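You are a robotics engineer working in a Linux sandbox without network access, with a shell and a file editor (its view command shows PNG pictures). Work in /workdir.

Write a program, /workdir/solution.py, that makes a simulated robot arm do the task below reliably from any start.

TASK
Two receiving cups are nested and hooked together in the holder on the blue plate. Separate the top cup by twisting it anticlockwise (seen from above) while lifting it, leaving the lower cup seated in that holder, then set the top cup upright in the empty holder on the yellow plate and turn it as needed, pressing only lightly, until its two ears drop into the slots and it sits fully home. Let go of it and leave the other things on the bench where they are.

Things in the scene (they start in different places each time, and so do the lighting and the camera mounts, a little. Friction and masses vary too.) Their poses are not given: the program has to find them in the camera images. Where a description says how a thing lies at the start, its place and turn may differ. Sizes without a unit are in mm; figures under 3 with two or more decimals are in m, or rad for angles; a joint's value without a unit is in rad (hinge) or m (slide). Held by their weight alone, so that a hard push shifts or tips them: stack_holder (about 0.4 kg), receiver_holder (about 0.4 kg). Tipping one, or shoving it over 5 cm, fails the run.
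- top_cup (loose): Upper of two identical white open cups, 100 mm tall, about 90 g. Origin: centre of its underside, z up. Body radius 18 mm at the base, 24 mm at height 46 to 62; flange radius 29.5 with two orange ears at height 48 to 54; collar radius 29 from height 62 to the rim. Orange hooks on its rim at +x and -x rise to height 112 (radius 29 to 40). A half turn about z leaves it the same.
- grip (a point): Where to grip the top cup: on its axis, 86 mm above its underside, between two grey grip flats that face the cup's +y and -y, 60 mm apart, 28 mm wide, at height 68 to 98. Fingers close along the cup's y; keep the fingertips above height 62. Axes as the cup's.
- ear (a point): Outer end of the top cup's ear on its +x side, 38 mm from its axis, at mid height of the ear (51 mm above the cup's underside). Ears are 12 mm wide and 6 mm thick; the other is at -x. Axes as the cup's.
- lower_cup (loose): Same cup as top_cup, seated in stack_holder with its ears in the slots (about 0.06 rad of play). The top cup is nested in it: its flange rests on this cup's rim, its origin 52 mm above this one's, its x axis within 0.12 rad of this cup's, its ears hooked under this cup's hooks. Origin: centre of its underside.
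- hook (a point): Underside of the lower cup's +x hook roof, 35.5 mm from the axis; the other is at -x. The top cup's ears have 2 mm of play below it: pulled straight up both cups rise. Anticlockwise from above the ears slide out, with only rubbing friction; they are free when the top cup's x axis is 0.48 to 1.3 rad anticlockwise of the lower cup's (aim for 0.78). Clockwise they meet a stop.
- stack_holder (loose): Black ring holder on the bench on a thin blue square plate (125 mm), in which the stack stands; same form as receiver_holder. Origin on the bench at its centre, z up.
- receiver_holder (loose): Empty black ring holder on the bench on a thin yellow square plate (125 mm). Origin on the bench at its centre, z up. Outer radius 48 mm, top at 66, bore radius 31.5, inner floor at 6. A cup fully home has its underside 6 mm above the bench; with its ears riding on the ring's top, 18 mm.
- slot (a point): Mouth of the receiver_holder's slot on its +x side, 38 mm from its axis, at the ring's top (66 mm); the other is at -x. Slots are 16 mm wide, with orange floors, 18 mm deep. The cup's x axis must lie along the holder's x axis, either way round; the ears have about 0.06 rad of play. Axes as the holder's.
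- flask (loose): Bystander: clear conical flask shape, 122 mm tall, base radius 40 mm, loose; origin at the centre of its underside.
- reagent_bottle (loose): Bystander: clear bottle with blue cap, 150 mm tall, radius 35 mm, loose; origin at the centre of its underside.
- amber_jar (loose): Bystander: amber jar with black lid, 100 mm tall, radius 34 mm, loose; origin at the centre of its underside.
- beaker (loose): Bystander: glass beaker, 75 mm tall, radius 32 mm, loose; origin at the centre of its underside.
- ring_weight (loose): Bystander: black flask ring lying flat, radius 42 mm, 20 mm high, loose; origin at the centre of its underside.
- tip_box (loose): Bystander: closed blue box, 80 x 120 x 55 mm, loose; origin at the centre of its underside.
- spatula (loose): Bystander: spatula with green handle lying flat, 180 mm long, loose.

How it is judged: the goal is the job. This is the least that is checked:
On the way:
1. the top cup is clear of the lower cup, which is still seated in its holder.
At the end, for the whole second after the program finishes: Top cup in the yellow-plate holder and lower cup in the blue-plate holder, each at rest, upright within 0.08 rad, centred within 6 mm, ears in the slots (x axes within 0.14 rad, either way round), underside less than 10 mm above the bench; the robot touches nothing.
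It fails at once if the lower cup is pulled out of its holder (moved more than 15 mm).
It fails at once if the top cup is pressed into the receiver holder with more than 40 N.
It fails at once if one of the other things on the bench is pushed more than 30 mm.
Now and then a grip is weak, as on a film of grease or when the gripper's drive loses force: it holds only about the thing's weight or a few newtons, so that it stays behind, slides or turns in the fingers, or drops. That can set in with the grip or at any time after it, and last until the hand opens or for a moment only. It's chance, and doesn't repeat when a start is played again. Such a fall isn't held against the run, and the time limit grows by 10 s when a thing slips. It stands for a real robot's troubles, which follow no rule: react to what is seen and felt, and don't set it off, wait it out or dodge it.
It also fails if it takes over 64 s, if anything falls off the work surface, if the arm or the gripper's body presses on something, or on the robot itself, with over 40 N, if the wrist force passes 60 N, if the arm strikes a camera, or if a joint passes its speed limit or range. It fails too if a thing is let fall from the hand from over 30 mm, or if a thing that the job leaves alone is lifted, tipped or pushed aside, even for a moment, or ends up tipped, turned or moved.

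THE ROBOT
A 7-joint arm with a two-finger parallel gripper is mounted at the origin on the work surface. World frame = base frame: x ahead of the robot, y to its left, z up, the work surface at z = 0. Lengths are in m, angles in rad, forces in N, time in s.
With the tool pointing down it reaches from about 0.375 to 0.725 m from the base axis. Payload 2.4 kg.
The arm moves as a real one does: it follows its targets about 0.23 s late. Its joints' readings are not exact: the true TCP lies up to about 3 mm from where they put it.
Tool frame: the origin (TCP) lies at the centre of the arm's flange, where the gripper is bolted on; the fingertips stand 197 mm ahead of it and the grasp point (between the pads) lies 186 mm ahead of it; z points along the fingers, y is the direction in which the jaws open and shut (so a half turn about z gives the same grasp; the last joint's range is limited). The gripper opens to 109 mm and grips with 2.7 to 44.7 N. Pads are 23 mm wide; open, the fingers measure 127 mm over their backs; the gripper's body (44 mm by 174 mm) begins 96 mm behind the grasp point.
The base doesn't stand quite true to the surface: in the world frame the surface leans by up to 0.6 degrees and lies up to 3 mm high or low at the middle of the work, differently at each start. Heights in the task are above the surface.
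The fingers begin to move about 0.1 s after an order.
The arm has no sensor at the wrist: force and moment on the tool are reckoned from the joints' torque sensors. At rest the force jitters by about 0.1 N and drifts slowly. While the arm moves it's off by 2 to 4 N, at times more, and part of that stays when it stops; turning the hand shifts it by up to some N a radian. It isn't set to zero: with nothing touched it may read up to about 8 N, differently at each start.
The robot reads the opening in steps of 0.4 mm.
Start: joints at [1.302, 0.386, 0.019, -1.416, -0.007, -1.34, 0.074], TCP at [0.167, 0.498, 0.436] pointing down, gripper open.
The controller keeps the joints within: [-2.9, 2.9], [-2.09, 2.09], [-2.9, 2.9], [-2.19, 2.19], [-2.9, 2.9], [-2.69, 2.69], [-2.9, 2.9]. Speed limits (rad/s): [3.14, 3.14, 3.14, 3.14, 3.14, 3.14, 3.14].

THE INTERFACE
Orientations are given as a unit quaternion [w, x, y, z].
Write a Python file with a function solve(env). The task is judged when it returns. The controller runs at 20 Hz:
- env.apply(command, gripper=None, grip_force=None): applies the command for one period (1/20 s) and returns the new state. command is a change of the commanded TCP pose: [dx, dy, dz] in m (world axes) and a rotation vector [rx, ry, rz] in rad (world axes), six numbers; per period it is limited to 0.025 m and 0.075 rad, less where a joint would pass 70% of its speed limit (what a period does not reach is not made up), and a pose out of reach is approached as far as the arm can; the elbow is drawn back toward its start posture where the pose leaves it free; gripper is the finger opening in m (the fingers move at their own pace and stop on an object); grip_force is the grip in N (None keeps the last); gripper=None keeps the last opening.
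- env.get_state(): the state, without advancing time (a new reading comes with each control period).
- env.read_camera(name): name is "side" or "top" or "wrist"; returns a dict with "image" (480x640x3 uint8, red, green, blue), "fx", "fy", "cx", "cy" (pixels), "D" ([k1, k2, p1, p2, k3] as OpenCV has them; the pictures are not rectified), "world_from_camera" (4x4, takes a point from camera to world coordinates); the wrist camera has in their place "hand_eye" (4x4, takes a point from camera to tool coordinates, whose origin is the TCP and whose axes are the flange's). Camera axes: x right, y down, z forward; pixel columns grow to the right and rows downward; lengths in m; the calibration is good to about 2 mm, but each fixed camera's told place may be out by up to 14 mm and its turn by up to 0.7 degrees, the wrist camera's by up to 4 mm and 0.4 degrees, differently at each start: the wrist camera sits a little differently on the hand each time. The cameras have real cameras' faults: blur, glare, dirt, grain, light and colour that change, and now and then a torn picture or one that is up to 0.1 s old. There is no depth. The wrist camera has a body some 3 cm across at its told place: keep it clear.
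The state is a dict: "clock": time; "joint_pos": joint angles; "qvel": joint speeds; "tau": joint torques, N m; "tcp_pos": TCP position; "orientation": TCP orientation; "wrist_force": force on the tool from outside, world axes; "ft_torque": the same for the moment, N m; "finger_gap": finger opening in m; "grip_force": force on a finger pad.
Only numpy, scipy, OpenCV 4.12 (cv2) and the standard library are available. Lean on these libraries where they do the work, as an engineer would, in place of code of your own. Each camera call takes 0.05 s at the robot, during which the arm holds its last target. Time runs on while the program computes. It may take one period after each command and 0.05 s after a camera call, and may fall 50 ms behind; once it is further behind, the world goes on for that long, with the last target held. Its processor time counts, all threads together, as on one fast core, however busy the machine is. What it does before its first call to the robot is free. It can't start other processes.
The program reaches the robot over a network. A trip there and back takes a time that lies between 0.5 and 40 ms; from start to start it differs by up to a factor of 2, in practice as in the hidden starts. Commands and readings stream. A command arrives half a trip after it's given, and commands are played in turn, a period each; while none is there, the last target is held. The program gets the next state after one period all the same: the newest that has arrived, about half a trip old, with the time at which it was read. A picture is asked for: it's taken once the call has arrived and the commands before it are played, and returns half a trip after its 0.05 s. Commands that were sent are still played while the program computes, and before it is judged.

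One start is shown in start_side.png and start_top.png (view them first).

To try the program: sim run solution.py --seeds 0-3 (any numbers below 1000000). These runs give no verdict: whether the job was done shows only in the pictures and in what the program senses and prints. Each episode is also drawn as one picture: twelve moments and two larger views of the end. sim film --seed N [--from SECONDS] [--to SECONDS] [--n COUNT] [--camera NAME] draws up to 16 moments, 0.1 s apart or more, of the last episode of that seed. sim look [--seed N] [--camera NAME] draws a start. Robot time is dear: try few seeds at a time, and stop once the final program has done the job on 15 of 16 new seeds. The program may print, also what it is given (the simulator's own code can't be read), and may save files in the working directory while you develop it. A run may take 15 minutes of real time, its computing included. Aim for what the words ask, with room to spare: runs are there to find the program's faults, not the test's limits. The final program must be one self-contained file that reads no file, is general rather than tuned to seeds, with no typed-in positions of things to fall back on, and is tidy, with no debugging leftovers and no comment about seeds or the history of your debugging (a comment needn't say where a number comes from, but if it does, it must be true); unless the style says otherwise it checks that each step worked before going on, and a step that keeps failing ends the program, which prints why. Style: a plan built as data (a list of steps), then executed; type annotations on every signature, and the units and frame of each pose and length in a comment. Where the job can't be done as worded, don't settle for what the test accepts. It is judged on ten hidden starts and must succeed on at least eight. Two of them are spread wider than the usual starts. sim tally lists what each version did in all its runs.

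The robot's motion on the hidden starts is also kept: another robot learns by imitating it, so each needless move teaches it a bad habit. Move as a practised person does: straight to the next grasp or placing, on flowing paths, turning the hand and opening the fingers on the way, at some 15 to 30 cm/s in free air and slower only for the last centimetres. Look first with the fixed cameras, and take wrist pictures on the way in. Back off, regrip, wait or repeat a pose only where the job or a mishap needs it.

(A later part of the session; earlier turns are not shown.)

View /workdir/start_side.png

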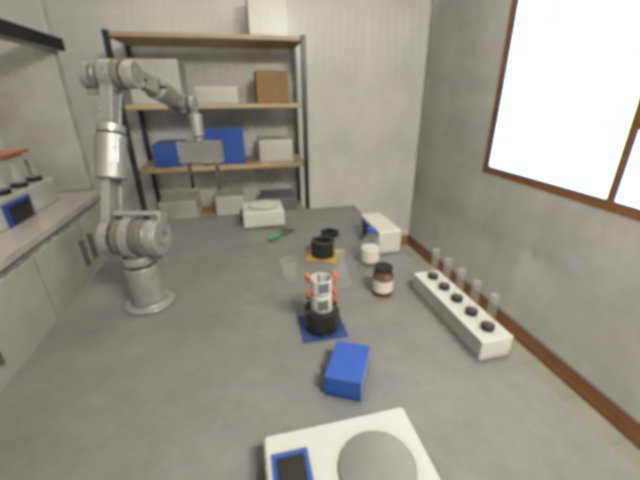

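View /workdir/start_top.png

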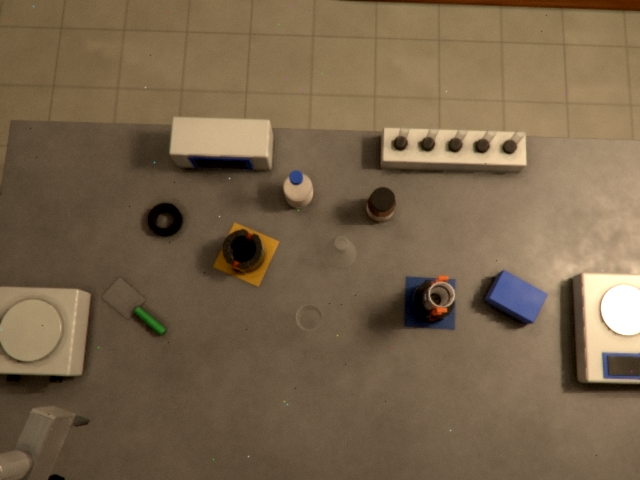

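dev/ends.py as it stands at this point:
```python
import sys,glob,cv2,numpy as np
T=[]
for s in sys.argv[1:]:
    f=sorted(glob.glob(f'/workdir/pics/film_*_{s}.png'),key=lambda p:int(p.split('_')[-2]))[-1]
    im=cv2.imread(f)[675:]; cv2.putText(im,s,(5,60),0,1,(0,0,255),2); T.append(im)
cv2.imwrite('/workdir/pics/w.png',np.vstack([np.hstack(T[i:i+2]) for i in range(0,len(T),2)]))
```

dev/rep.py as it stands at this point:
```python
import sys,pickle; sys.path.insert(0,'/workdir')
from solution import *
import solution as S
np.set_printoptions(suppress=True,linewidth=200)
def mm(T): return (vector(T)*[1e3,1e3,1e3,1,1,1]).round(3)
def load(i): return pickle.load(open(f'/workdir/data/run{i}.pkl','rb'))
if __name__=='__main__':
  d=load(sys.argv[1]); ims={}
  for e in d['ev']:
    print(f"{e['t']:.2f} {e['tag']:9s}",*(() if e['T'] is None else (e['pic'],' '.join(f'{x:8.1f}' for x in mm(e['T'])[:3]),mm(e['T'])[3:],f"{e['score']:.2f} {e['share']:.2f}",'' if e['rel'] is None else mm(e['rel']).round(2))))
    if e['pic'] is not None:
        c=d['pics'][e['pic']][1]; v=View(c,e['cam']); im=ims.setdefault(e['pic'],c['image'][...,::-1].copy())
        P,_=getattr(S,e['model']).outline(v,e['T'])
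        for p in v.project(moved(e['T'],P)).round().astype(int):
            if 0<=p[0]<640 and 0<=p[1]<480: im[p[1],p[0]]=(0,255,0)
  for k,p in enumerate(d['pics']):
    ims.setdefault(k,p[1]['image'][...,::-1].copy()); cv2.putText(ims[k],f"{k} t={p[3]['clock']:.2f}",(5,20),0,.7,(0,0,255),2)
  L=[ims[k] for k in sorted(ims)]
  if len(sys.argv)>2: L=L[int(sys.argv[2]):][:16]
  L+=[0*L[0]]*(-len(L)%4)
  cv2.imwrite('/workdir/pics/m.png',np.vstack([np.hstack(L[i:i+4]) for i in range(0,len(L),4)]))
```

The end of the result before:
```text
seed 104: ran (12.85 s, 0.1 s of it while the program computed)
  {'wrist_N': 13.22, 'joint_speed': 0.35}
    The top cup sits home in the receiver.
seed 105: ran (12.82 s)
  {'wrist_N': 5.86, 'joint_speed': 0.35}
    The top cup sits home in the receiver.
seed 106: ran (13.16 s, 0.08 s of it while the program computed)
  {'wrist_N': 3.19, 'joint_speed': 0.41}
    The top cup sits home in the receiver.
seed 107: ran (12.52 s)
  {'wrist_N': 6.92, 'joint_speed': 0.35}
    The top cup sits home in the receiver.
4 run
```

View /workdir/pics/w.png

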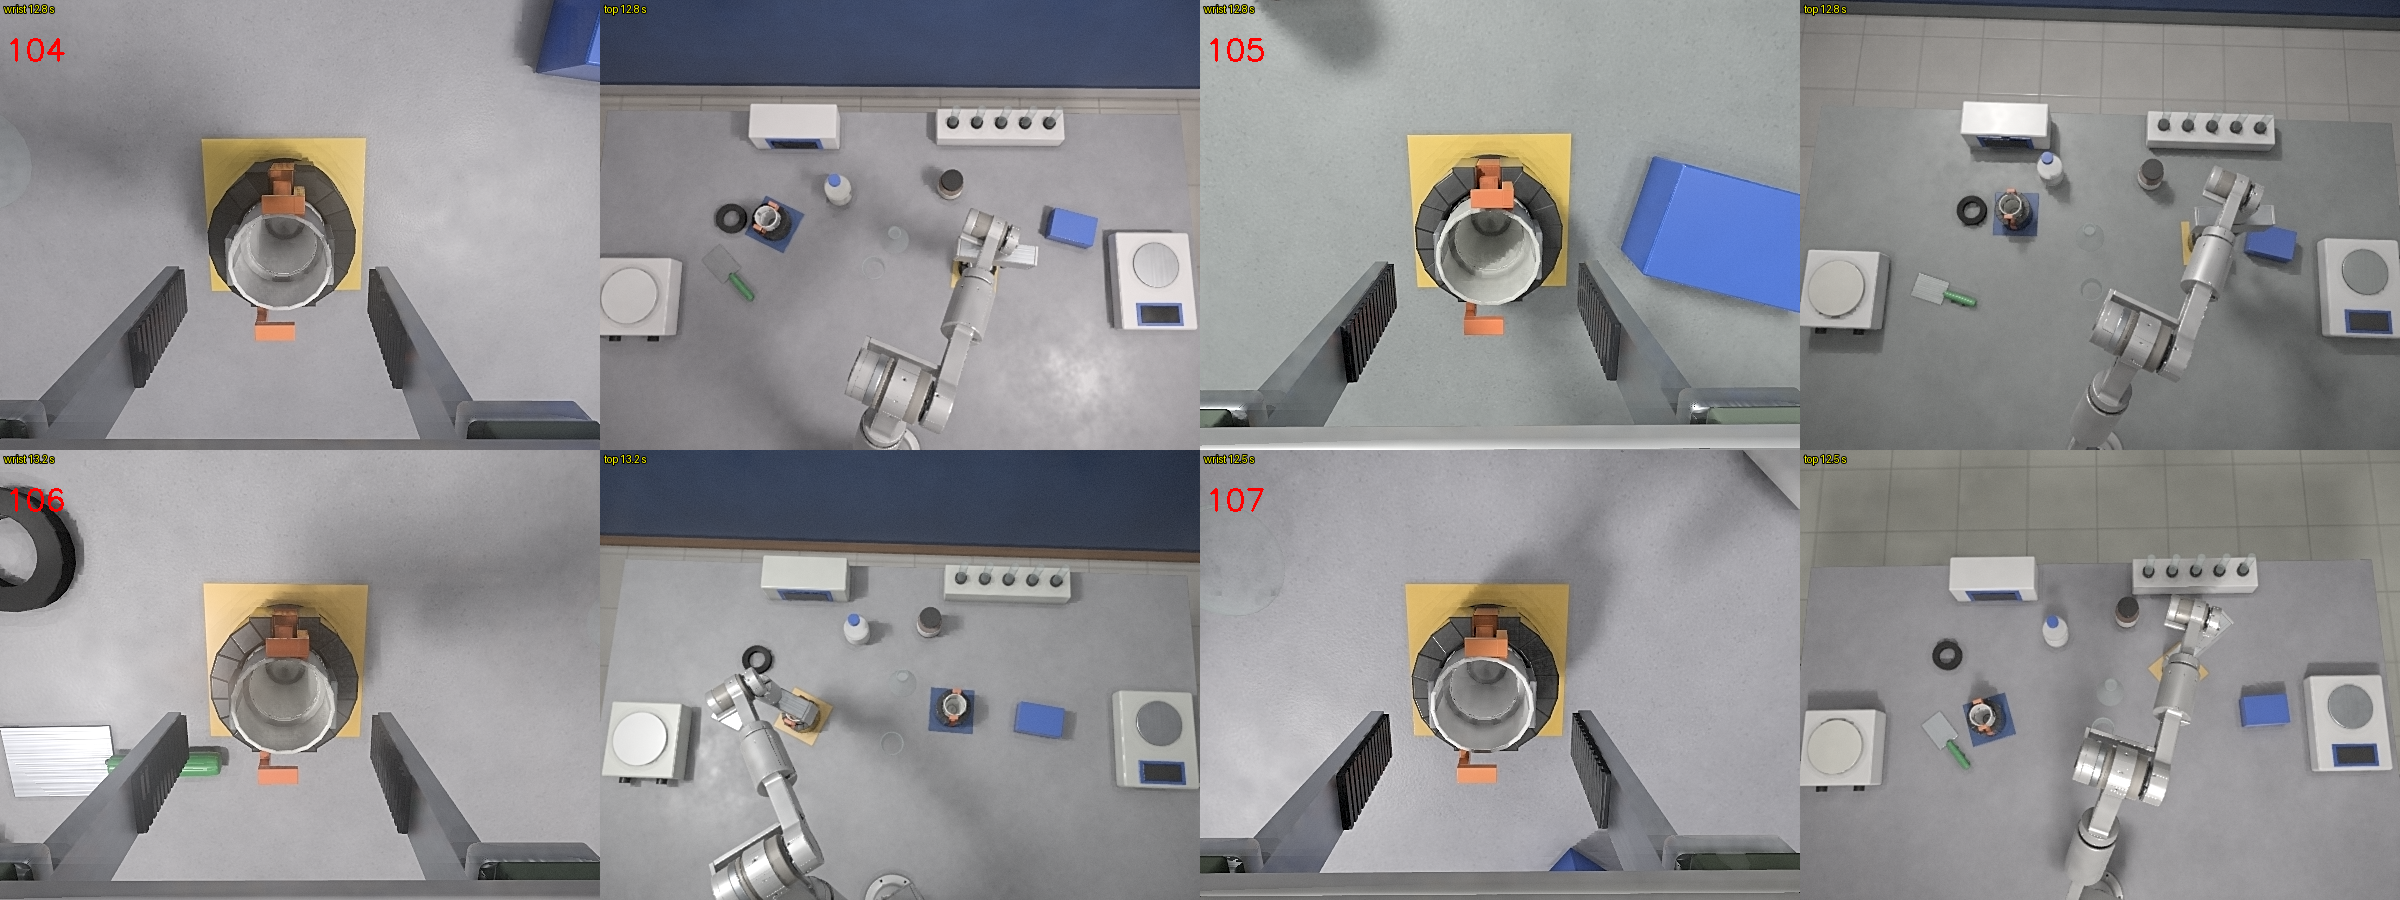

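```bash
cd /workdir && sim run solution.py --seeds 108-111 | grep -v -e printed: -e drawn | sed 's/peaks (.*limit): //'; python3 dev/ends.py 108 109 110 111
```

View /workdir/pics/w.png

```text
seed 108: ran (12.21 s, 0.1 s of it while the program computed)
  {'wrist_N': 2.84, 'joint_speed': 0.35}
    The top cup sits home in the receiver.
seed 109: ran (14.13 s, 0.12 s of it while the program computed)
  {'wrist_N': 7.98, 'joint_speed': 0.34}
    The top cup sits home in the receiver.
seed 110: ran (13.54 s, 0.06 s of it while the program computed)
  {'wrist_N': 2.78, 'joint_speed': 0.34}
    The top cup sits home in the receiver.
seed 111: ran (12.0 s, 0.12 s of it while the program computed)
  {'wrist_N': 13.23, 'joint_speed': 0.35}
    The top cup sits home in the receiver.
4 run
```

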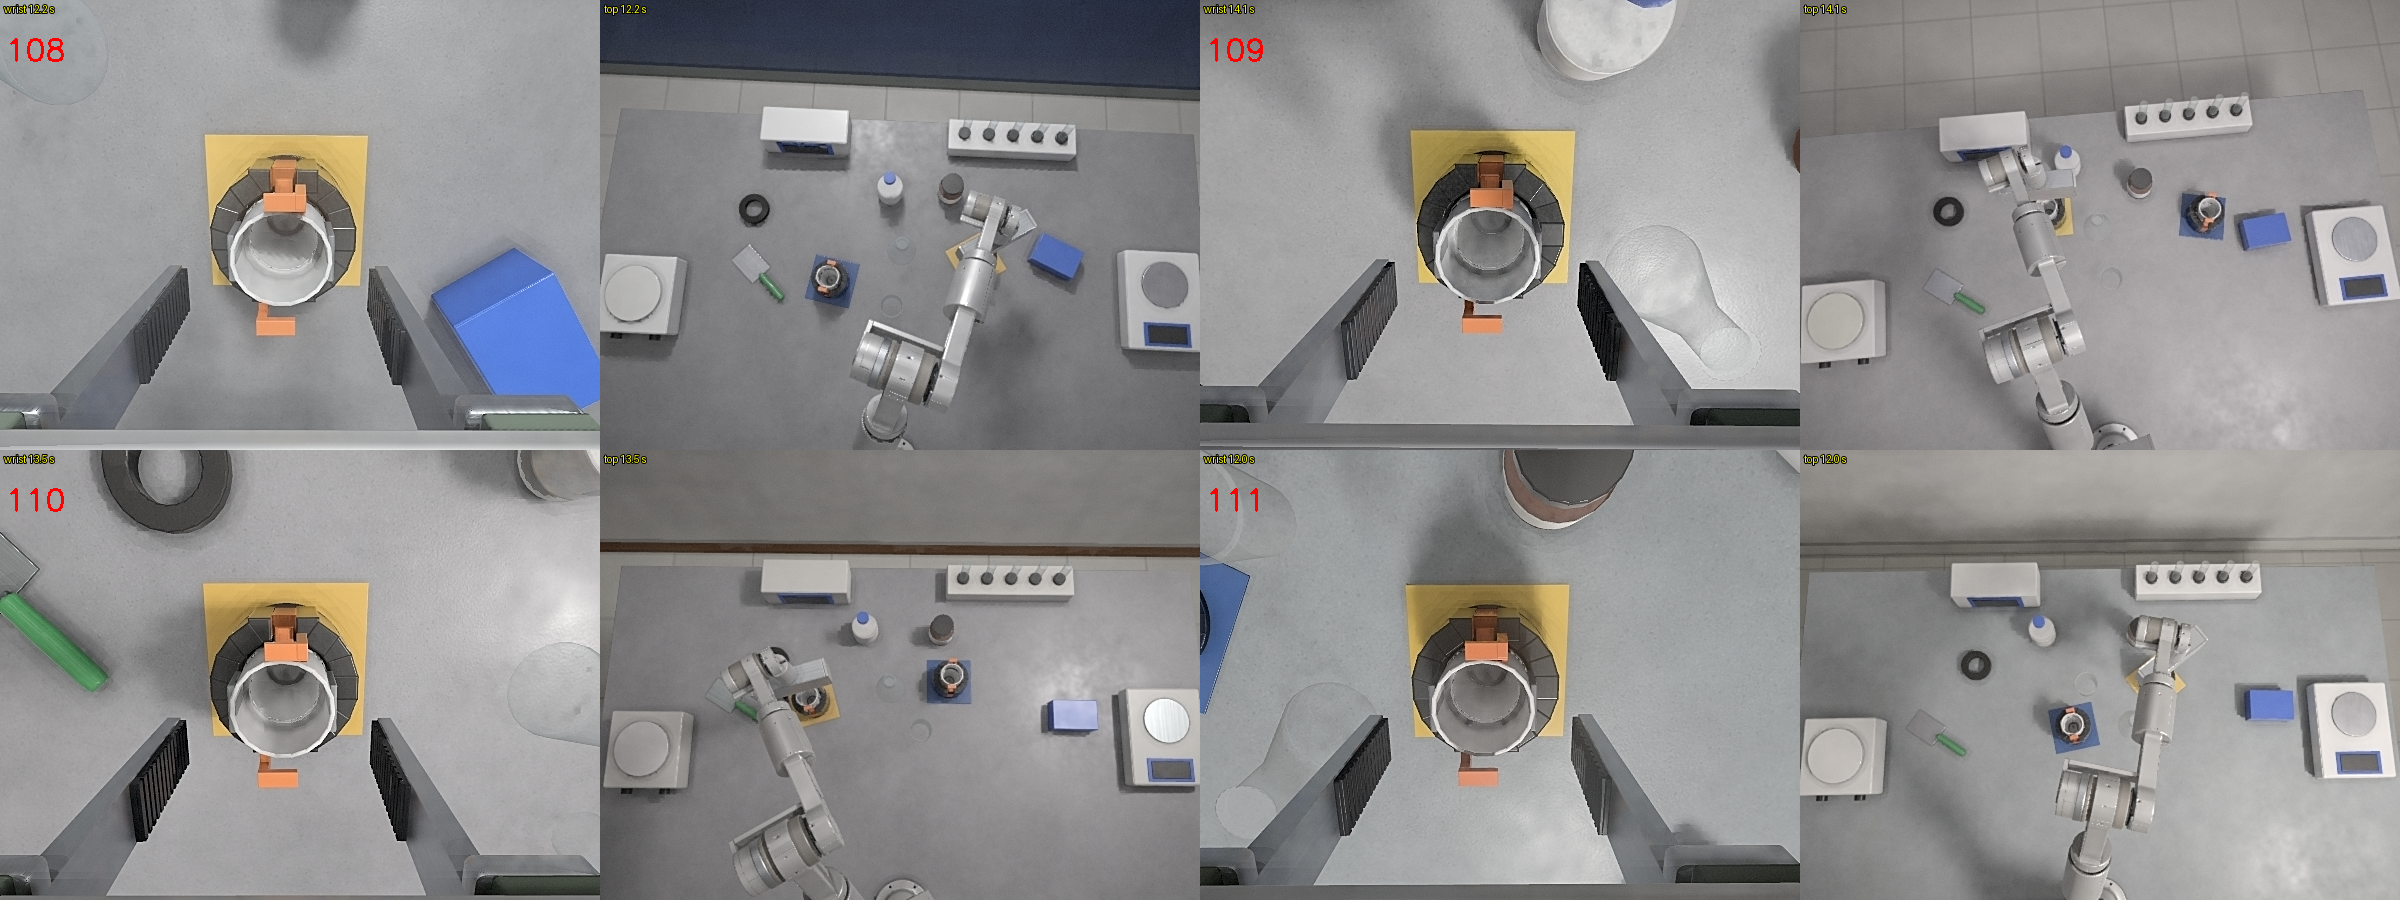

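```bash
cd /workdir && sim run solution.py --seeds 112-115 | grep -v -e printed: -e drawn | sed 's/peaks (.*limit): //'; python3 dev/ends.py 112 113 114 115; sim tally | tail -12
```

View /workdir/pics/w.png

```text
seed 112: ran (24.96 s, 4.33 s of it while the program computed)
  {'wrist_N': 50.26, 'joint_speed': 0.36}
    'line up' failed: the hand met something on its way down. Going on from 'line up'.
    'line up' failed: the hand met something on its way down. Going on from 'line up'.
    'line up' failed: the cup is not in the hand. Going on from 'let go'.
    'sink' failed: the hand met something on its way down. Going on from 'let go'.
    Giving up at 'find the cup': the cup is not to be seen standing anywhere; it may have fallen over.
seed 113: ran (11.8 s)
  {'wrist_N': 14.79, 'joint_speed': 0.36}
    The top cup sits home in the receiver.
seed 114: ran (14.12 s, 0.27 s of it while the program computed)
  {'wrist_N': 3.57, 'joint_speed': 0.34}
    The top cup sits home in the receiver.
seed 115: ran (14.54 s, 0.18 s of it while the program computed)
  {'wrist_N': 2.42, 'joint_speed': 0.37}
    The top cup sits home in the receiver.
4 run
version 14, dev/logged.py: 1 runs, on seeds 25; peak wrist force 10 N, highest fall 0 mm, largest shift of a thing to be left alone 1 mm
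version 15, dev/logged.py: 1 runs, on seeds 4; peak wrist force 2 N, highest fall 1 mm, largest shift of a thing to be left alone 0 mm
version 16, dev/logged.py: 1 runs, on seeds 26; peak wrist force 25 N, highest fall 0 mm, largest shift of a thing to be left alone 0 mm
version 17, dev/logged.py: 1 runs, on seeds 24; peak wrist force 2 N, highest fall 1 mm, largest shift of a thing to be left alone 0 mm
version 18, dev/logged.py: 1 runs, on seeds 24; peak wrist force 3 N, highest fall 34 mm, largest shift of a thing to be left alone 0 mm
version 19, dev/logged.py: 1 runs, on seeds 27; peak wrist force 10 N, highest fall 40 mm, largest shift of a thing to be left alone 0 mm
version 20, dev/logged.py: 1 runs, on seeds 28; peak wrist force 16 N, highest fall 3 mm, largest shift of a thing to be left alone 0 mm
version 21, dev/logged.py: 1 runs, on seeds 28; peak wrist force 15 N, highest fall 0 mm, largest shift of a thing to be left alone 0 mm
version 22, dev/logged.py: 1 runs, on seeds 27; peak wrist force 6 N, highest fall 44 mm, largest shift of a thing to be left alone 0 mm
version 23, dev/logged.py: 1 runs, on seeds 29; peak wrist force 16 N, highest fall 6 mm, largest shift of a thing to be left alone 1 mm
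version 24, dev/logged.py: 1 runs, on seeds 29; peak wrist force 16 N, highest fall 3 mm, largest shift of a thing to be left alone 0 mm
version 25, solution.py as it stands: 16 runs, on seeds 100-115; peak wrist force 50 N, highest fall 1 mm, largest shift of a thing to be left alone 491 mm
```

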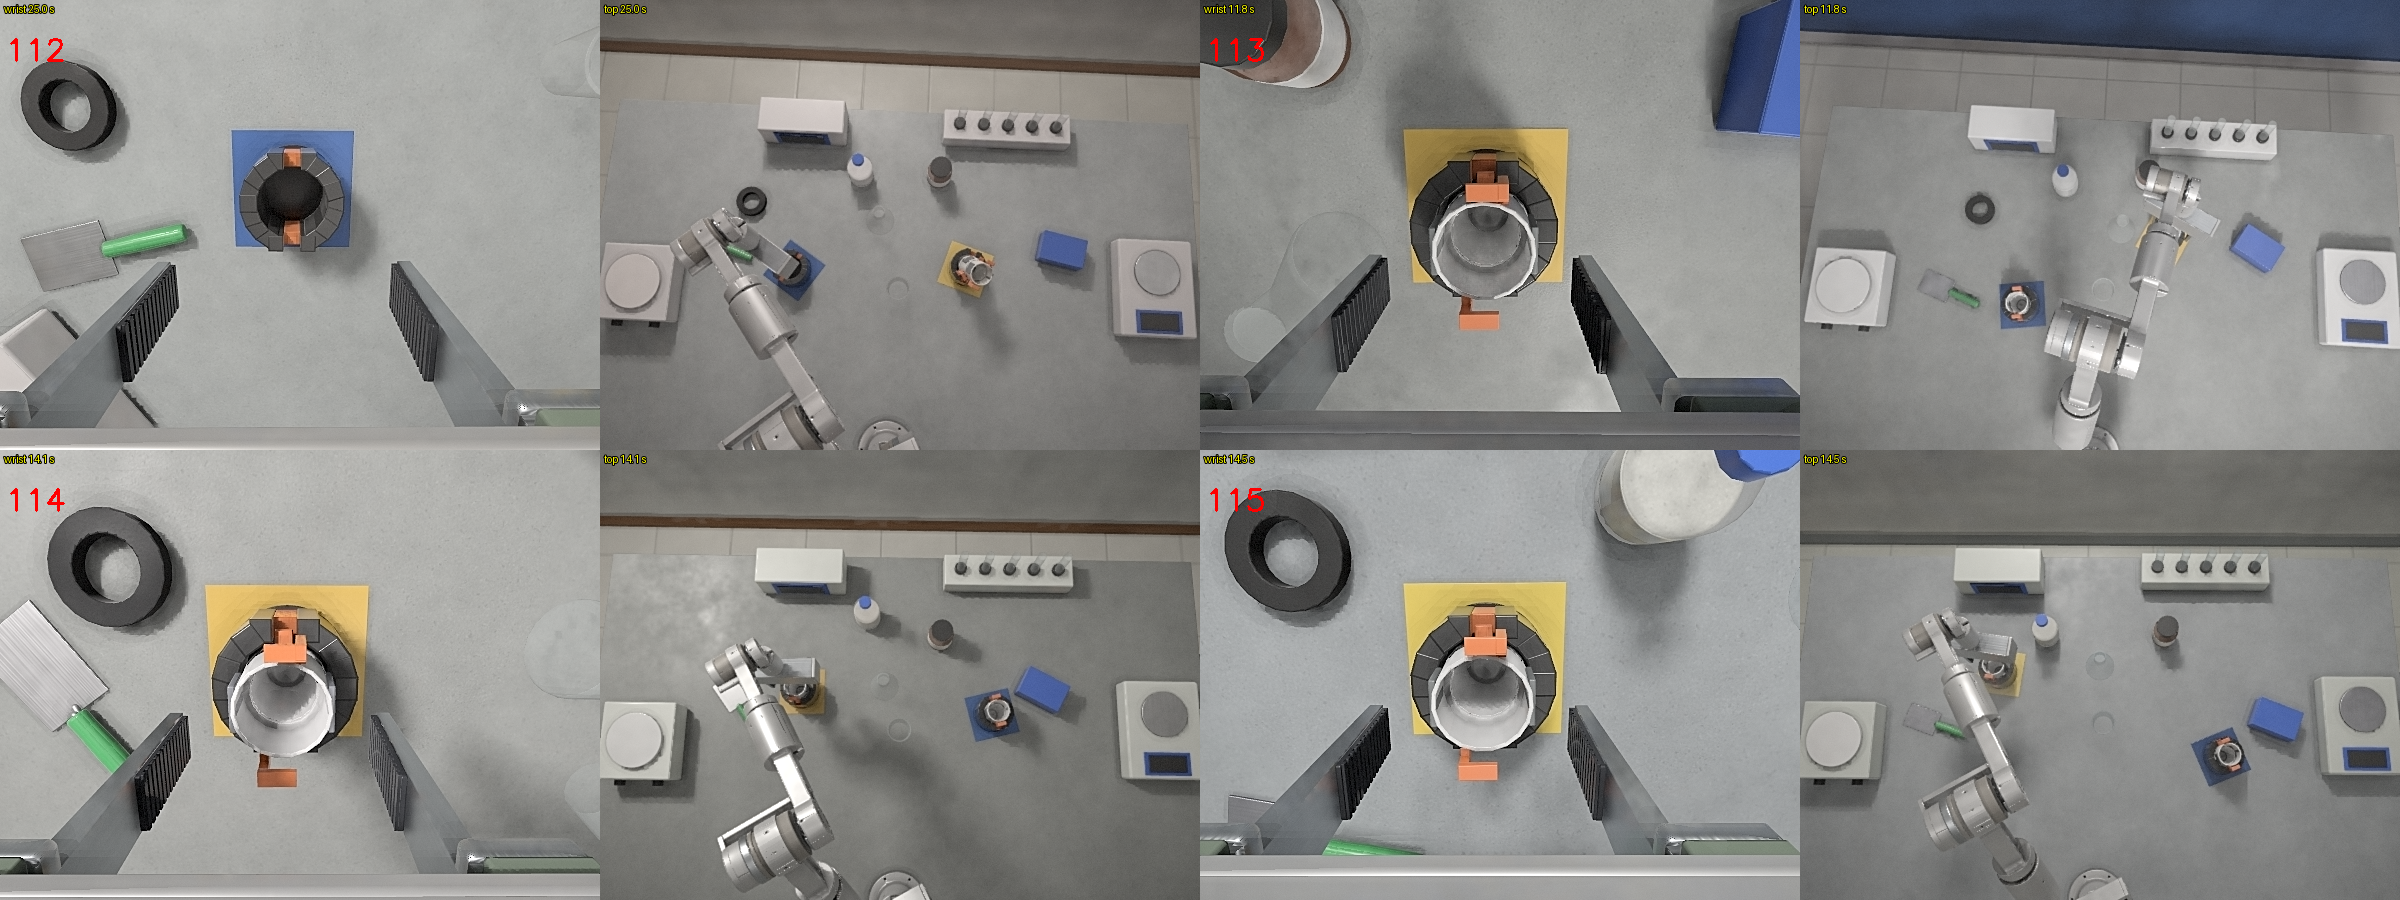

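```bash
cd /workdir && sim film --seed 112 --from 2.8 --to 6.2 --n 16 --camera wrist; ls -t pics | head -2; cp pics/$(ls -t pics | head -1) pics/f112.png
```

View /workdir/pics/f112.png

```text
picture: /workdir/pics/part_0_112.png
part_0_112.png
w.png
```

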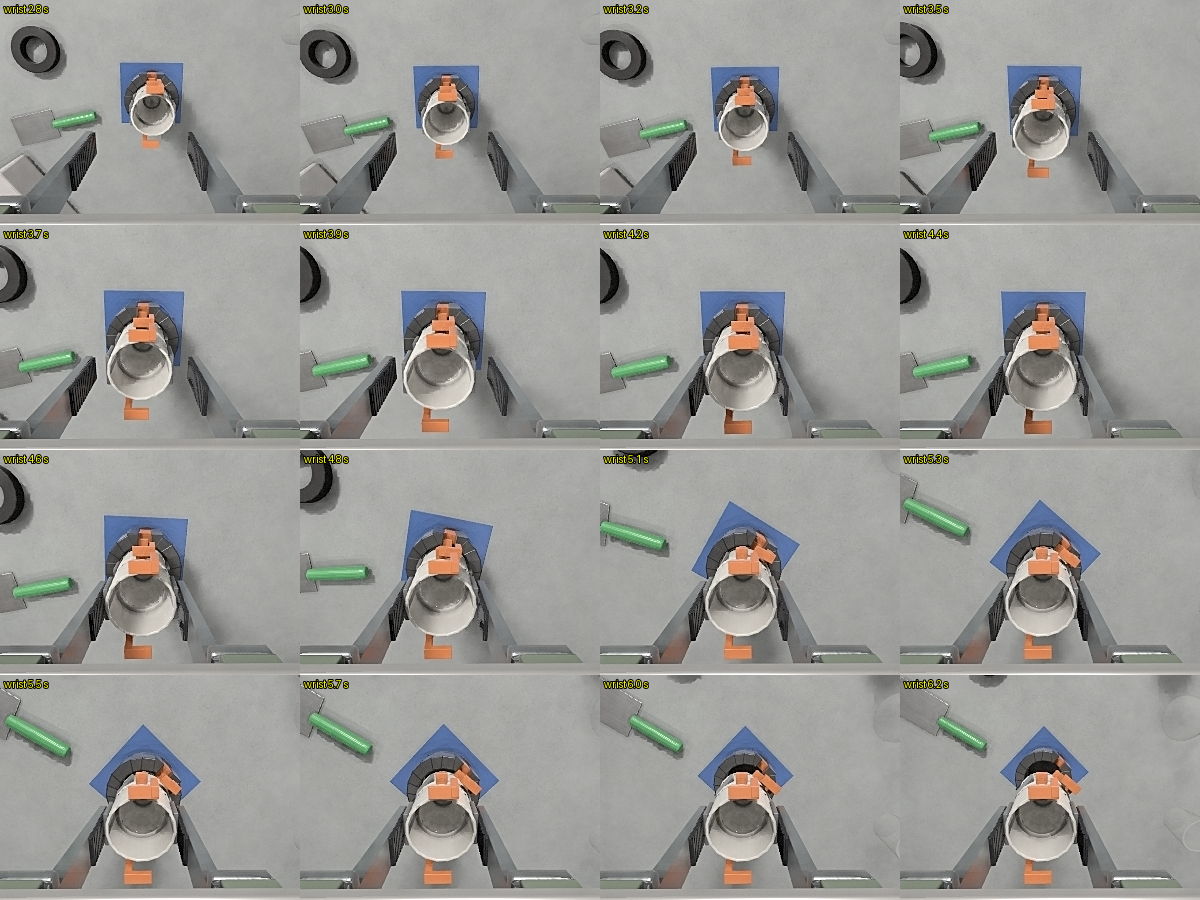

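```bash
cd /workdir && sim film --seed 112 --from 5.3 --to 6.8 --n 4 --camera wrist; cp pics/$(ls -t pics | head -1) pics/f112.png; python3 -c "
import cv2; print(cv2.imread('pics/f112.png').shape)"; python3 - <<'E'
import sys; sys.path.insert(0,'dev')
from rep import *
# lateral travel of the cup's flange from grip to the first 12 mm of lift, in the stack holder's frame
for r in [*range(18,25),29,33,34,36,37,38,39,40,41]:
    d=load(r); ev=d['ev']; T={e['tag']:e['t'] for e in ev[::-1] if e['tag'].startswith('step')}
    H=[e for e in ev if e['tag']=='holder' and e['t']<=T['step lift']][-1]['T']; held=[e for e in ev if e['tag']=='held'][0]; 
    def hand(s):
        M=np.eye(4); M[:3,:3]=Rotation.from_quat(s['orientation'],scalar_first=True).as_matrix(); M[:3,3]=s['tcp_pos']; return M@HAND_IN_TOOL
    rel=held['rel'] if held['rel'] is not None else CUP_IN_HAND
    P=np.array([[s['clock'],*(inv(H)@hand(s)@rel@(0,0,.051,1))[:3]*1e3] for s,c,g in d['log'] if T['step twist']<=s['clock']<T['step lift']+1.2])
    z0=P[0,3]; f=lambda dz:P[np.argmax(P[:,3]>z0+dz)][1:3].round(1)
    print(r,'yaw-radial %.2f'%wrapped(vector(H)[3]-np.arctan2(H[1,3],H[0,3])),'z0 %.1f'%z0,P[0,1:3].round(1),[f(x).tolist() for x in (1,2,4,8,14,25)])
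E
```

View /workdir/pics/f112.png

```text
picture: /workdir/pics/part_1_112.png
(900, 1200, 3)
18 yaw-radial -0.95 z0 110.2 [-0.5  0.6] [[-0.6, 0.9], [-0.5, 0.8], [-0.8, 1.5], [0.4, 2.7], [0.3, 2.5], [-0.4, 0.7]]
19 yaw-radial -0.03 z0 109.4 [1.1 0.8] [[1.2, 0.5], [1.3, 0.1], [3.2, 0.2], [3.1, 0.1], [2.8, 0.0], [2.2, -0.2]]
20 yaw-radial -0.81 z0 115.7 [-0.3  0.5] [[1.6, 2.6], [1.6, 2.6], [1.6, 2.8], [1.4, 2.6], [0.7, 1.7], [0.7, 1.7]]
21 yaw-radial -1.22 z0 110.5 [ 0.4 -0.2] [[1.1, -0.8], [1.4, -0.2], [1.8, 0.8], [1.9, 1.3], [1.2, -1.7], [1.2, -1.7]]
22 yaw-radial -0.12 z0 113.5 [-0.3  0.4] [[0.4, -1.6], [1.7, -1.3], [1.9, -1.2], [1.7, -1.5], [0.7, -1.7], [0.7, -1.7]]
23 yaw-radial -0.04 z0 110.0 [ 0.9 -0.9] [[1.0, -1.1], [1.0, -1.6], [2.7, -1.5], [2.6, -1.5], [1.9, -1.7], [1.7, -1.8]]
24 yaw-radial 0.98 z0 109.8 [-1.9  1.1] [[-1.7, 1.4], [-1.6, 1.4], [-2.5, 2.8], [-2.4, 3.0], [-2.2, 3.0], [-1.6, 2.3]]
29 yaw-radial 0.44 z0 109.3 [-0.5  0.1] [[-0.4, 0.4], [-0.5, 0.6], [-2.0, 1.2], [-1.9, 1.1], [-1.7, 0.8], [-1.0, 0.3]]
33 yaw-radial -0.23 z0 108.0 [-0.7  0.2] [[-2.0, 0.9], [-2.7, 0.6], [-2.8, 0.4], [-2.5, 0.5], [-2.3, 0.6], [-1.7, 0.2]]
34 yaw-radial 0.21 z0 107.9 [-2.  -1.5] [[-2.0, -1.5], [-2.1, -1.3], [-3.1, -1.4], [-3.3, -1.4], [-2.9, -1.6], [-1.9, -1.8]]
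36 yaw-radial -0.05 z0 110.3 [0.1 1. ] [[2.9, 0.4], [2.9, 0.4], [2.8, -0.1], [2.4, -0.7], [1.4, -0.7], [1.4, -0.7]]
37 yaw-radial -1.03 z0 109.8 [1.  1.2] [[1.2, 1.2], [0.9, 0.6], [1.8, 2.2], [1.6, 1.9], [1.1, 0.8], [1.1, 0.8]]
38 yaw-radial -1.03 z0 109.5 [1.1 1.5] [[1.1, 1.4], [0.8, 0.8], [1.6, 2.3], [1.6, 2.1], [1.0, 1.0], [1.0, 1.0]]
39 yaw-radial -0.05 z0 110.3 [0.  1.7] [[2.2, 0.9], [2.2, 0.9], [2.1, 0.5], [1.7, -0.2], [0.7, -0.4], [0.7, -0.4]]
40 yaw-radial -0.78 z0 110.1 [0.2 0.6] [[0.2, 0.5], [0.4, 0.4], [0.1, -0.7], [1.8, 1.3], [1.2, 0.6], [0.0, -0.6]]
41 yaw-radial -0.78 z0 109.8 [0.2 0.5] [[0.6, 0.4], [0.5, -0.3], [1.5, 0.2], [1.3, 0.1], [1.1, -0.1], [0.7, -0.5]]
```

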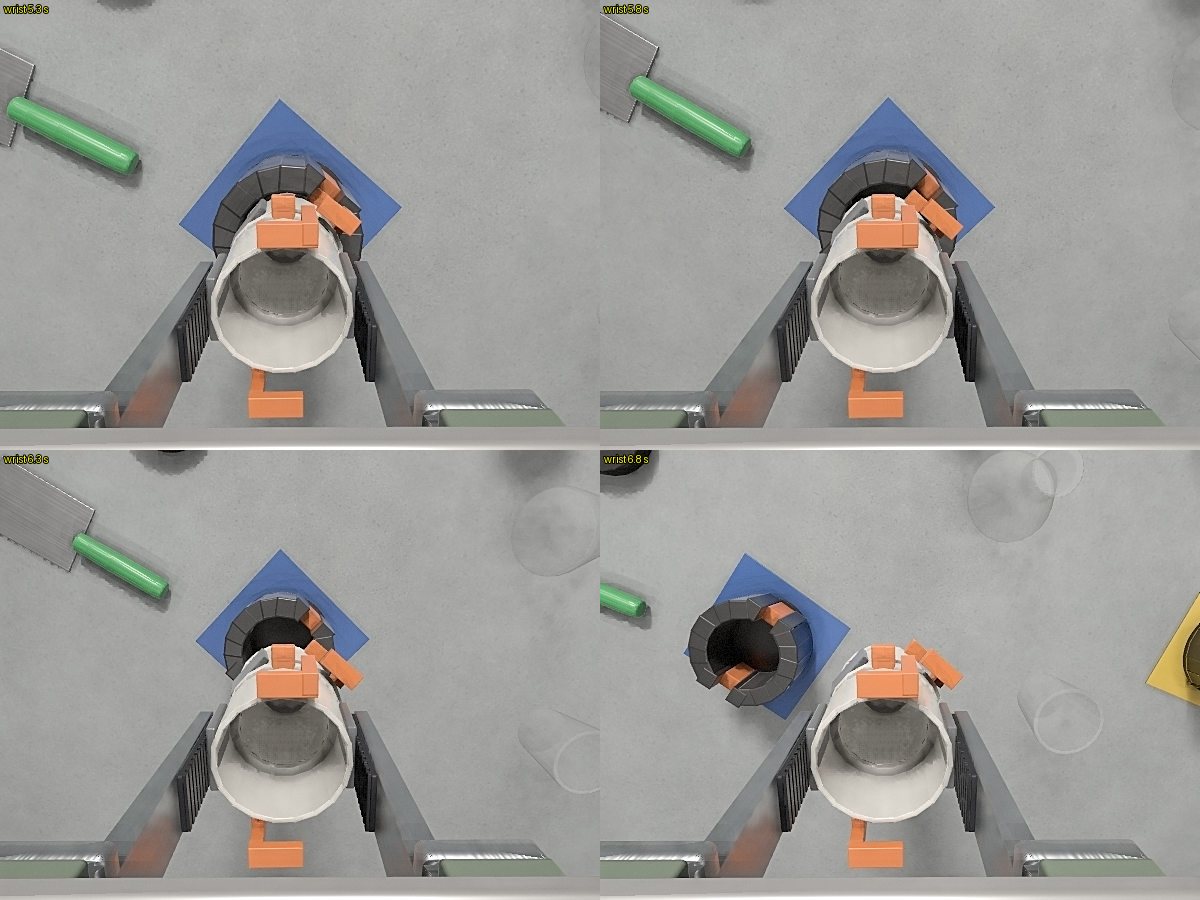

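```bash
cd /workdir && cat > dev/wander.py <<'E'
from rep import *
def hand(s):
    M=np.eye(4); M[:3,:3]=Rotation.from_quat(s['orientation'],scalar_first=True).as_matrix(); M[:3,3]=s['tcp_pos']; return M@HAND_IN_TOOL
def track(r):
    d=load(r); ev=d['ev']; T={e['tag']:e['t'] for e in ev[::-1] if e['tag'].startswith('step')}
    t=np.array([s['clock'] for s,c,g in d['log']]); C=np.cumsum([c[:3] for s,c,g in d['log']],0)*1e3
    P=np.array([(hand(s)@(0,0,-.035,1))[:3] for s,c,g in d['log']])*1e3; Q=np.array([s['joint_pos'] for s,c,g in d['log']])
    i=np.searchsorted(t,T['step twist']); u=P[i,:2]/np.linalg.norm(P[i,:2]); R=np.array([[*u,0],[-u[1],u[0],0],[0,0,1]])
    return T,t,(P-P[i])@R.T,(C-C[i])@R.T,(Q-Q[i])*1e3,np.linalg.norm(P[i,:2]),i
if __name__=='__main__':
  for r in [*range(18,25),29,33,34,36,37,40]:
    T,t,P,C,Q,rad,i=track(r); j=np.searchsorted(t,T['step lift'])
    f=lambda dz:P[i+np.argmax(P[i:,2]>dz),:2].round(1).tolist()
    print(r,'r=%.0f'%rad,'at lift',P[j].round(1),[f(x) for x in (1,2,3,5,8,14,25,50)])
  for r in (19,33):
    T,t,P,C,Q,rad,i=track(r)
    for k in range(i-12,i+36): print(r,'%.2f'%(t[k]-t[i]),P[k].round(1),C[k].round(1),Q[k].round(1)[:6])
E
python3 dev/wander.py
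```

```text
18 r=648 at lift [-0.5 -0.9  3.2] [[-0.1, -0.3], [-0.0, -0.1], [-0.5, -0.9], [-0.8, -1.0], [-1.5, -0.9], [-1.3, -0.8], [0.7, -0.4], [1.0, 0.3]]
19 r=457 at lift [0.5 0.3 1.7] [[0.1, 0.1], [0.7, 0.3], [-0.7, 0.2], [-1.2, 0.3], [-1.1, 0.3], [-0.8, 0.4], [-0.1, 0.5], [0.0, 0.6]]
20 r=612 at lift [ 1.2 -0.3  0. ] [[-2.0, 0.3], [-2.0, 0.3], [-2.1, 0.1], [-2.1, 0.1], [-1.9, 0.0], [-0.7, 0.1], [-0.7, 0.1], [-0.5, 0.3]]
21 r=469 at lift [-0.3 -0.5  0.8] [[-0.3, -0.5], [-1.0, -0.5], [-2.0, -0.5], [-2.5, -0.5], [-2.5, -0.5], [0.6, -0.3], [0.6, -0.3], [0.6, -0.2]]
22 r=457 at lift [-0.4 -0.8  0.2] [[0.2, 0.7], [-1.2, 0.6], [-1.4, 0.5], [-1.4, 0.5], [-1.2, 0.8], [-0.3, 0.9], [-0.3, 0.9], [0.0, 1.0]]
23 r=501 at lift [ 0.6 -0.3  1.7] [[0.1, -0.2], [0.7, -0.2], [-0.1, -0.2], [-1.0, -0.3], [-0.9, -0.3], [-0.2, -0.2], [0.1, -0.2], [0.5, -0.1]]
24 r=505 at lift [0.  0.6 2.2] [[-0.1, 0.3], [0.1, 0.5], [-1.2, 0.7], [-1.5, 0.6], [-1.7, 0.8], [-1.5, 0.9], [-0.6, 1.0], [-0.5, 1.1]]
29 r=646 at lift [0.2 0.7 2.1] [[0.0, 0.4], [0.2, 0.7], [-0.8, 0.8], [-1.3, 0.6], [-1.2, 0.6], [-0.9, 0.5], [-0.1, 0.4], [0.6, 0.8]]
33 r=606 at lift [-0.1 -0.1  0.2] [[-0.4, 0.0], [-1.2, -0.1], [-1.3, -0.2], [-1.0, -0.2], [-1.0, -0.2], [-0.7, -0.1], [-0.1, -0.7], [0.4, -0.1]]
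34 r=596 at lift [0.5 0.4 3.1] [[-0.0, -0.0], [0.1, 0.3], [0.5, 0.4], [-1.1, 0.5], [-0.9, 0.4], [-0.6, 0.4], [0.4, 0.2], [0.4, 0.4]]
36 r=677 at lift [ 0.1 -2.2  0.1] [[-1.5, -0.6], [-1.5, -0.6], [-1.5, -0.1], [-1.5, -0.1], [-1.0, 0.4], [0.0, 0.5], [0.0, 0.5], [0.4, 1.0]]
37 r=549 at lift [ 0.2 -0.2  1.6] [[-0.1, 0.0], [0.5, -0.1], [-0.7, -0.2], [-1.1, -0.2], [-1.1, -0.2], [0.2, -0.2], [0.2, -0.2], [0.6, -0.1]]
40 r=654 at lift [ 0.9 -0.   3.5] [[0.1, 0.0], [0.0, 0.2], [0.7, -0.1], [-1.6, 0.1], [-1.7, -0.0], [-0.8, 0.1], [1.0, 0.3], [1.1, 0.5]]
19 -0.66 [ 1.3  0.1 34.9] [ 0.3 -0.3  4.7] [ 43.3 -25.1 -58.9  65.5  10.1 -94. ]
19 -0.55 [ 0.7 -0.4 21.8] [ 0.3 -0.2  0.2] [ 33.5 -14.2 -46.3  41.3  10.2 -58.8]
19 -0.50 [ 0.6 -0.4 16.7] [ 0.2 -0.2 -1.1] [ 29.7  -9.7 -41.5  32.2  10.8 -45.1]
19 -0.45 [ 0.5 -0.4 12.2] [ 0.1 -0.2 -1.6] [ 26.3  -5.8 -37.   24.3  11.3 -32.9]
19 -0.40 [ 0.4 -0.4  8.6] [ 0.  -0.3 -1.6] [ 22.9  -2.6 -32.6  17.7  11.5 -22.7]
19 -0.35 [ 0.3 -0.2  5.7] [-0.  -0.3 -1.5] [ 19.7  -0.5 -28.3  12.5  11.4 -14.9]
19 -0.30 [0.3 0.  3.7] [-0.  -0.2 -1.2] [ 16.5   0.7 -24.    8.5  11.4  -9.1]
19 -0.25 [ 0.2 -0.   2.4] [-0.  -0.1 -0.7] [ 13.6   1.1 -19.9   5.6  10.   -5. ]
19 -0.20 [ 0.2 -0.1  1.5] [ 0.   0.  -0.3] [ 10.7   1.  -15.9   3.4   8.2  -2.4]
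19 -0.15 [ 0.1 -0.1  0.8] [ 0.  0. -0.] [  7.9   1.  -11.9   1.9   6.2  -0.8]
19 -0.10 [ 0.  -0.1  0.3] [0. 0. 0.] [ 5.2  1.1 -7.9  0.9  4.2  0.1]
19 -0.05 [-0. -0. -0.] [0. 0. 0.] [ 2.6  0.9 -3.9  0.5  2.2  0.1]
19 0.00 [0. 0. 0.] [0. 0. 0.] [0. 0. 0. 0. 0. 0.]
19 0.05 [-0.  0.  0.] [0. 0. 0.] [-2.6 -1.1  3.9 -0.8 -2.1  0.4]
19 0.10 [-0.  0.  0.] [0. 0. 0.] [-5.3 -2.2  7.7 -1.8 -4.1  1. ]
19 0.15 [-0.  0.  0.] [0. 0. 0.] [-8.  -3.4 11.6 -2.7 -6.1  1.6]
19 0.20 [-0.  -0.   0.1] [0. 0. 0.] [-10.9  -4.7  15.6  -3.6  -8.2   1.8]
19 0.25 [-0.1 -0.   0.3] [0.  0.  0.1] [-14.1  -6.1  20.   -4.4 -10.6   1.9]
19 0.30 [-0.1 -0.   0.4] [0.  0.  0.1] [-17.8  -7.7  25.3  -5.2 -13.3   2. ]
19 0.35 [-0.  -0.   0.6] [0.  0.  0.2] [-22.4  -9.6  31.8  -6.3 -16.6   2.3]
19 0.40 [0.  0.  0.7] [0.  0.  0.3] [-28.  -11.8  39.7  -7.6 -20.6   2.6]
19 0.45 [0.1 0.  0.8] [0.  0.  0.4] [-34.8 -14.2  49.2  -9.2 -25.2   3. ]
19 0.50 [0.1 0.1 0.9] [0.  0.  0.4] [-42.8 -16.8  60.3 -11.1 -30.7   3.5]
19 0.55 [0.1 0.1 0.9] [0.  0.  0.5] [-52.  -19.8  72.9 -13.3 -36.7   4.1]
19 0.60 [0.1 0.1 1. ] [0.  0.  0.6] [-62.  -23.   86.7 -15.7 -43.3   4.6]
19 0.65 [0.2 0.1 1.1] [0.  0.  0.7] [-72.8 -26.3 101.4 -18.2 -50.1   5.2]
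19 0.70 [0.2 0.2 1.2] [0.  0.  0.8] [-83.9 -29.7 116.5 -20.8 -57.1   5.7]
19 0.75 [0.2 0.2 1.2] [0.  0.  0.8] [-95.2 -33.  131.8 -23.5 -64.    6.2]
19 0.80 [0.3 0.2 1.3] [0.  0.  0.9] [-106.3  -36.2  146.7  -26.   -70.7    6.7]
19 0.85 [0.3 0.2 1.4] [0.  0.  0.9] [-116.8  -39.1  160.8  -28.4  -76.9    7. ]
19 0.90 [0.3 0.2 1.5] [0. 0. 1.] [-126.5  -41.8  173.8  -30.7  -82.6    7.4]
19 0.95 [0.4 0.2 1.6] [0. 0. 1.] [-135.   -44.1  185.2  -32.6  -87.5    7.6]
19 1.07 [0.5 0.3 1.7] [0. 0. 1.] [-149.9  -48.1  204.9  -36.   -95.9    8. ]
19 1.12 [0.5 0.3 1.8] [0.  0.  1.1] [-153.9  -49.1  210.3  -36.9  -98.1    8.2]
19 1.17 [0.5 0.3 1.8] [0.  0.  1.8] [-156.8  -49.9  214.2  -37.5  -99.8    8.2]
19 1.22 [0.5 0.3 1.9] [0.  0.  3.6] [-158.8  -50.5  216.9  -37.9 -100.9    8.2]
19 1.27 [0.7 0.3 2.1] [0. 0. 7.] [-160.2  -51.2  218.8  -38.  -101.8    8.1]
19 1.32 [0.3 0.3 2.6] [ 0.   0.  12.2] [-161.1  -52.2  220.1  -38.  -102.4    6.4]
19 1.37 [-0.7  0.2  3.5] [ 0.   0.  19.2] [-161.8  -54.   221.   -37.7 -103.     2.5]
19 1.42 [-1.2  0.3  5.6] [ 0.   0.  27.9] [-162.2  -56.8  221.7  -34.7 -103.4   -4.5]
19 1.47 [-1.1  0.3  9.3] [ 0.   0.1 37.9] [-162.5  -61.   222.2  -28.9 -103.9  -14.5]
19 1.52 [-0.8  0.4 14.4] [ 0.   0.1 55.6] [-162.8  -66.8  222.7  -20.4 -104.6  -28.3]
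19 1.63 [-0.1  0.5 32.3] [ 0.   0.1 74.5] [-163.4  -85.9  224.     9.4 -106.7  -76.3]
19 1.68 [ 0.3  0.5 40.2] [ 0.1  0.3 84.1] [-163.8  -94.   224.6   22.9 -107.5  -96.9]
19 1.73 [ 0.1  0.6 49.2] [ 0.2  1.  92.3] [-164.2 -102.6  225.5   38.8 -108.3 -122.3]
19 1.78 [ 0.   0.6 58.9] [ 0.6  3.  98.7] [-164.7 -111.6  226.4   56.4 -109.4 -149.2]
19 1.83 [ 0.1  0.8 68.5] [  1.3   6.7 103.3] [-164.9 -119.9  227.4   74.1 -110.4 -175.1]
19 1.88 [ 0.3  1.3 77.4] [  2.4  12.3 106.1] [-164.8 -127.2  228.6   91.1 -111.1 -199. ]
33 -0.66 [ 1.2 -0.8 36. ] [ 0.5 -0.3  4.1] [ 13.9 -20.4 -30.2  65.8  16.4 -85.7]
33 -0.55 [ 0.9 -0.3 22. ] [ 0.3 -0.2 -0.7] [ 12.  -11.8 -24.4  40.6  14.2 -52.3]
33 -0.50 [ 0.7 -0.2 16.5] [ 0.1 -0.1 -2. ] [ 11.2  -8.2 -22.3  31.1  13.5 -39.4]
33 -0.45 [ 0.6 -0.2 11.8] [-0.  -0.1 -2.2] [ 10.5  -5.2 -20.5  23.   12.7 -28. ]
33 -0.40 [ 0.5 -0.1  7.9] [-0.  -0.2 -1.9] [  9.6  -2.7 -18.5  16.1  11.8 -18.7]
33 -0.35 [ 0.3 -0.1  5. ] [-0.  -0.2 -1.5] [  8.6  -1.  -16.4  10.6  10.7 -11.5]
33 -0.30 [ 0.2 -0.1  3. ] [-0.  -0.1 -1.2] [  7.5  -0.1 -14.1   6.7   9.4  -6.5]
33 -0.25 [ 0.2 -0.1  1.8] [-0.  -0.1 -0.7] [  6.2   0.2 -11.8   4.    7.9  -3.1]
33 -0.20 [ 0.2 -0.1  1.1] [ 0.   0.  -0.3] [ 4.9  0.2 -9.4  2.2  6.4 -1. ]
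33 -0.15 [ 0.1 -0.1  0.6] [ 0.  0. -0.] [ 3.6  0.2 -7.   1.   4.8  0.1]
33 -0.10 [ 0.  -0.1  0.2] [0. 0. 0.] [ 2.3  0.2 -4.6  0.3  3.2  0.6]
33 -0.05 [ 0. -0.  0.] [0. 0. 0.] [ 1.1  0.1 -2.3 -0.1  1.7  0.6]
33 0.00 [0. 0. 0.] [0. 0. 0.] [0. 0. 0. 0. 0. 0.]
33 0.05 [0. 0. 0.] [0. 0. 0.] [-1.  -0.2  2.2  0.  -1.7 -0.4]
33 0.10 [0. 0. 0.] [0. 0. 0.] [-2.2 -0.6  4.4 -0.3 -3.3 -0.5]
33 0.15 [0. 0. 0.] [0. 0. 0.] [-3.6 -1.1  6.8 -1.  -4.6 -0.2]
33 0.20 [0. 0. 0.] [0. 0. 0.] [-5.1 -1.8  9.3 -1.7 -6.2  0.3]
33 0.25 [ 0. -0.  0.] [0.  0.  0.1] [-6.9 -2.5 12.4 -2.7 -8.2  0.8]
33 0.30 [ 0. -0.  0.] [0.  0.  0.1] [ -9.1  -3.5  16.4  -3.7 -10.8   1.4]
33 0.35 [ 0.1 -0.   0. ] [0.  0.  0.2] [-12.1  -4.6  21.6  -5.  -14.1   1.9]
33 0.40 [0.  0.1 0.1] [0.  0.  0.3] [-15.9  -5.9  28.3  -6.5 -18.3   2.2]
33 0.45 [-0.1  0.1  0.1] [0.  0.  0.4] [-20.6  -7.6  36.8  -8.3 -23.7   2.4]
33 0.50 [-0.1  0.2  0.1] [0.  0.  0.5] [-26.4  -9.5  47.1 -10.4 -30.3   2.7]
33 0.55 [-0.1  0.2  0.1] [0.  0.  0.6] [-33.2 -11.6  58.9 -12.8 -37.8   3.1]
33 0.60 [-0.2  0.2  0.1] [0.  0.  0.7] [-40.8 -13.9  72.2 -15.5 -46.2   3.6]
33 0.65 [-0.2  0.2  0.1] [0.  0.  0.7] [-49.  -16.4  86.4 -18.4 -55.2   3.9]
33 0.70 [-0.3  0.1  0.1] [0.  0.  0.8] [-57.6 -18.8 101.1 -21.5 -64.4   4. ]
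33 0.75 [-0.4 -0.   0.1] [0.  0.  0.9] [-66.4 -21.2 115.9 -24.5 -73.7   4.2]
33 0.80 [-0.4 -0.2  0.1] [0.  0.  0.9] [-75.  -23.5 130.1 -27.4 -82.6   4.4]
33 0.85 [-0.3 -0.2  0.1] [0. 0. 1.] [-82.8 -25.5 143.4 -30.1 -90.6   4.8]
33 0.90 [-0.2 -0.1  0.1] [0. 0. 1.] [-89.8 -27.3 155.3 -32.6 -97.7   5.4]
33 0.95 [-0.2 -0.   0.1] [0. 0. 1.] [ -95.7  -28.7  165.3  -34.6 -103.7    5.5]
33 1.06 [-0.1 -0.1  0.2] [0. 0. 1.] [-104.6  -30.9  180.2  -37.6 -112.9    5.7]
33 1.11 [-0.  -0.1  0.3] [0.  0.  1.1] [-107.   -31.5  184.2  -38.4 -115.4    5.7]
33 1.16 [-0.  -0.1  0.3] [0.  0.  1.8] [-108.6  -31.9  186.8  -38.9 -117.     5.7]
33 1.21 [ 0.1 -0.1  0.5] [0.  0.  3.7] [-109.4  -32.3  188.3  -39.  -117.8    5.7]
33 1.26 [0.1 0.  0.9] [0.  0.  7.1] [-109.6  -32.9  188.9  -39.  -118.1    5.5]
33 1.31 [-0.4  0.   1.4] [ 0.   0.  12.3] [-109.6  -33.7  189.   -39.  -118.1    3.8]
33 1.36 [-1.2 -0.1  2.4] [ 0.   0.  19.4] [-109.6  -35.   189.   -38.1 -118.    -0. ]
33 1.41 [-1.3 -0.2  4.8] [ 0.   0.  28.1] [-109.6  -36.9  189.   -34.5 -117.9   -5.9]
33 1.46 [-1.  -0.2  8.7] [ 0.   0.  38.3] [-109.6  -39.9  189.   -28.  -117.2  -14.7]
33 1.51 [-0.7 -0.1 14. ] [ 0.   0.1 56.1] [-109.5  -43.9  189.   -19.3 -116.1  -26.9]
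33 1.62 [-0.1 -0.7 31. ] [ 0.1  0.1 73.5] [-109.6  -56.1  189.3    9.5 -114.9  -67. ]
33 1.67 [ 0.2 -0.6 39.4] [ 0.  -0.  83.4] [-109.6  -62.   190.    24.1 -114.2  -86.4]
33 1.72 [ 0.3 -0.3 48.4] [-0.4 -0.6 91.9] [-109.6  -67.6  191.3   40.7 -113.7 -108.7]
33 1.77 [ 0.4 -0.1 58.2] [-1.5 -2.3 98.7] [-109.6  -73.5  192.5   58.8 -113.4 -132.6]
33 1.82 [ 0.6  0.1 67.9] [ -3.5  -5.4 103.6] [-109.6  -79.3  193.6   76.9 -113.  -155.6]
33 1.87 [ 0.3 -0.  76.9] [ -6.6 -10.2 106.7] [-109.5  -84.8  193.9   93.4 -112.3 -177.1]
```

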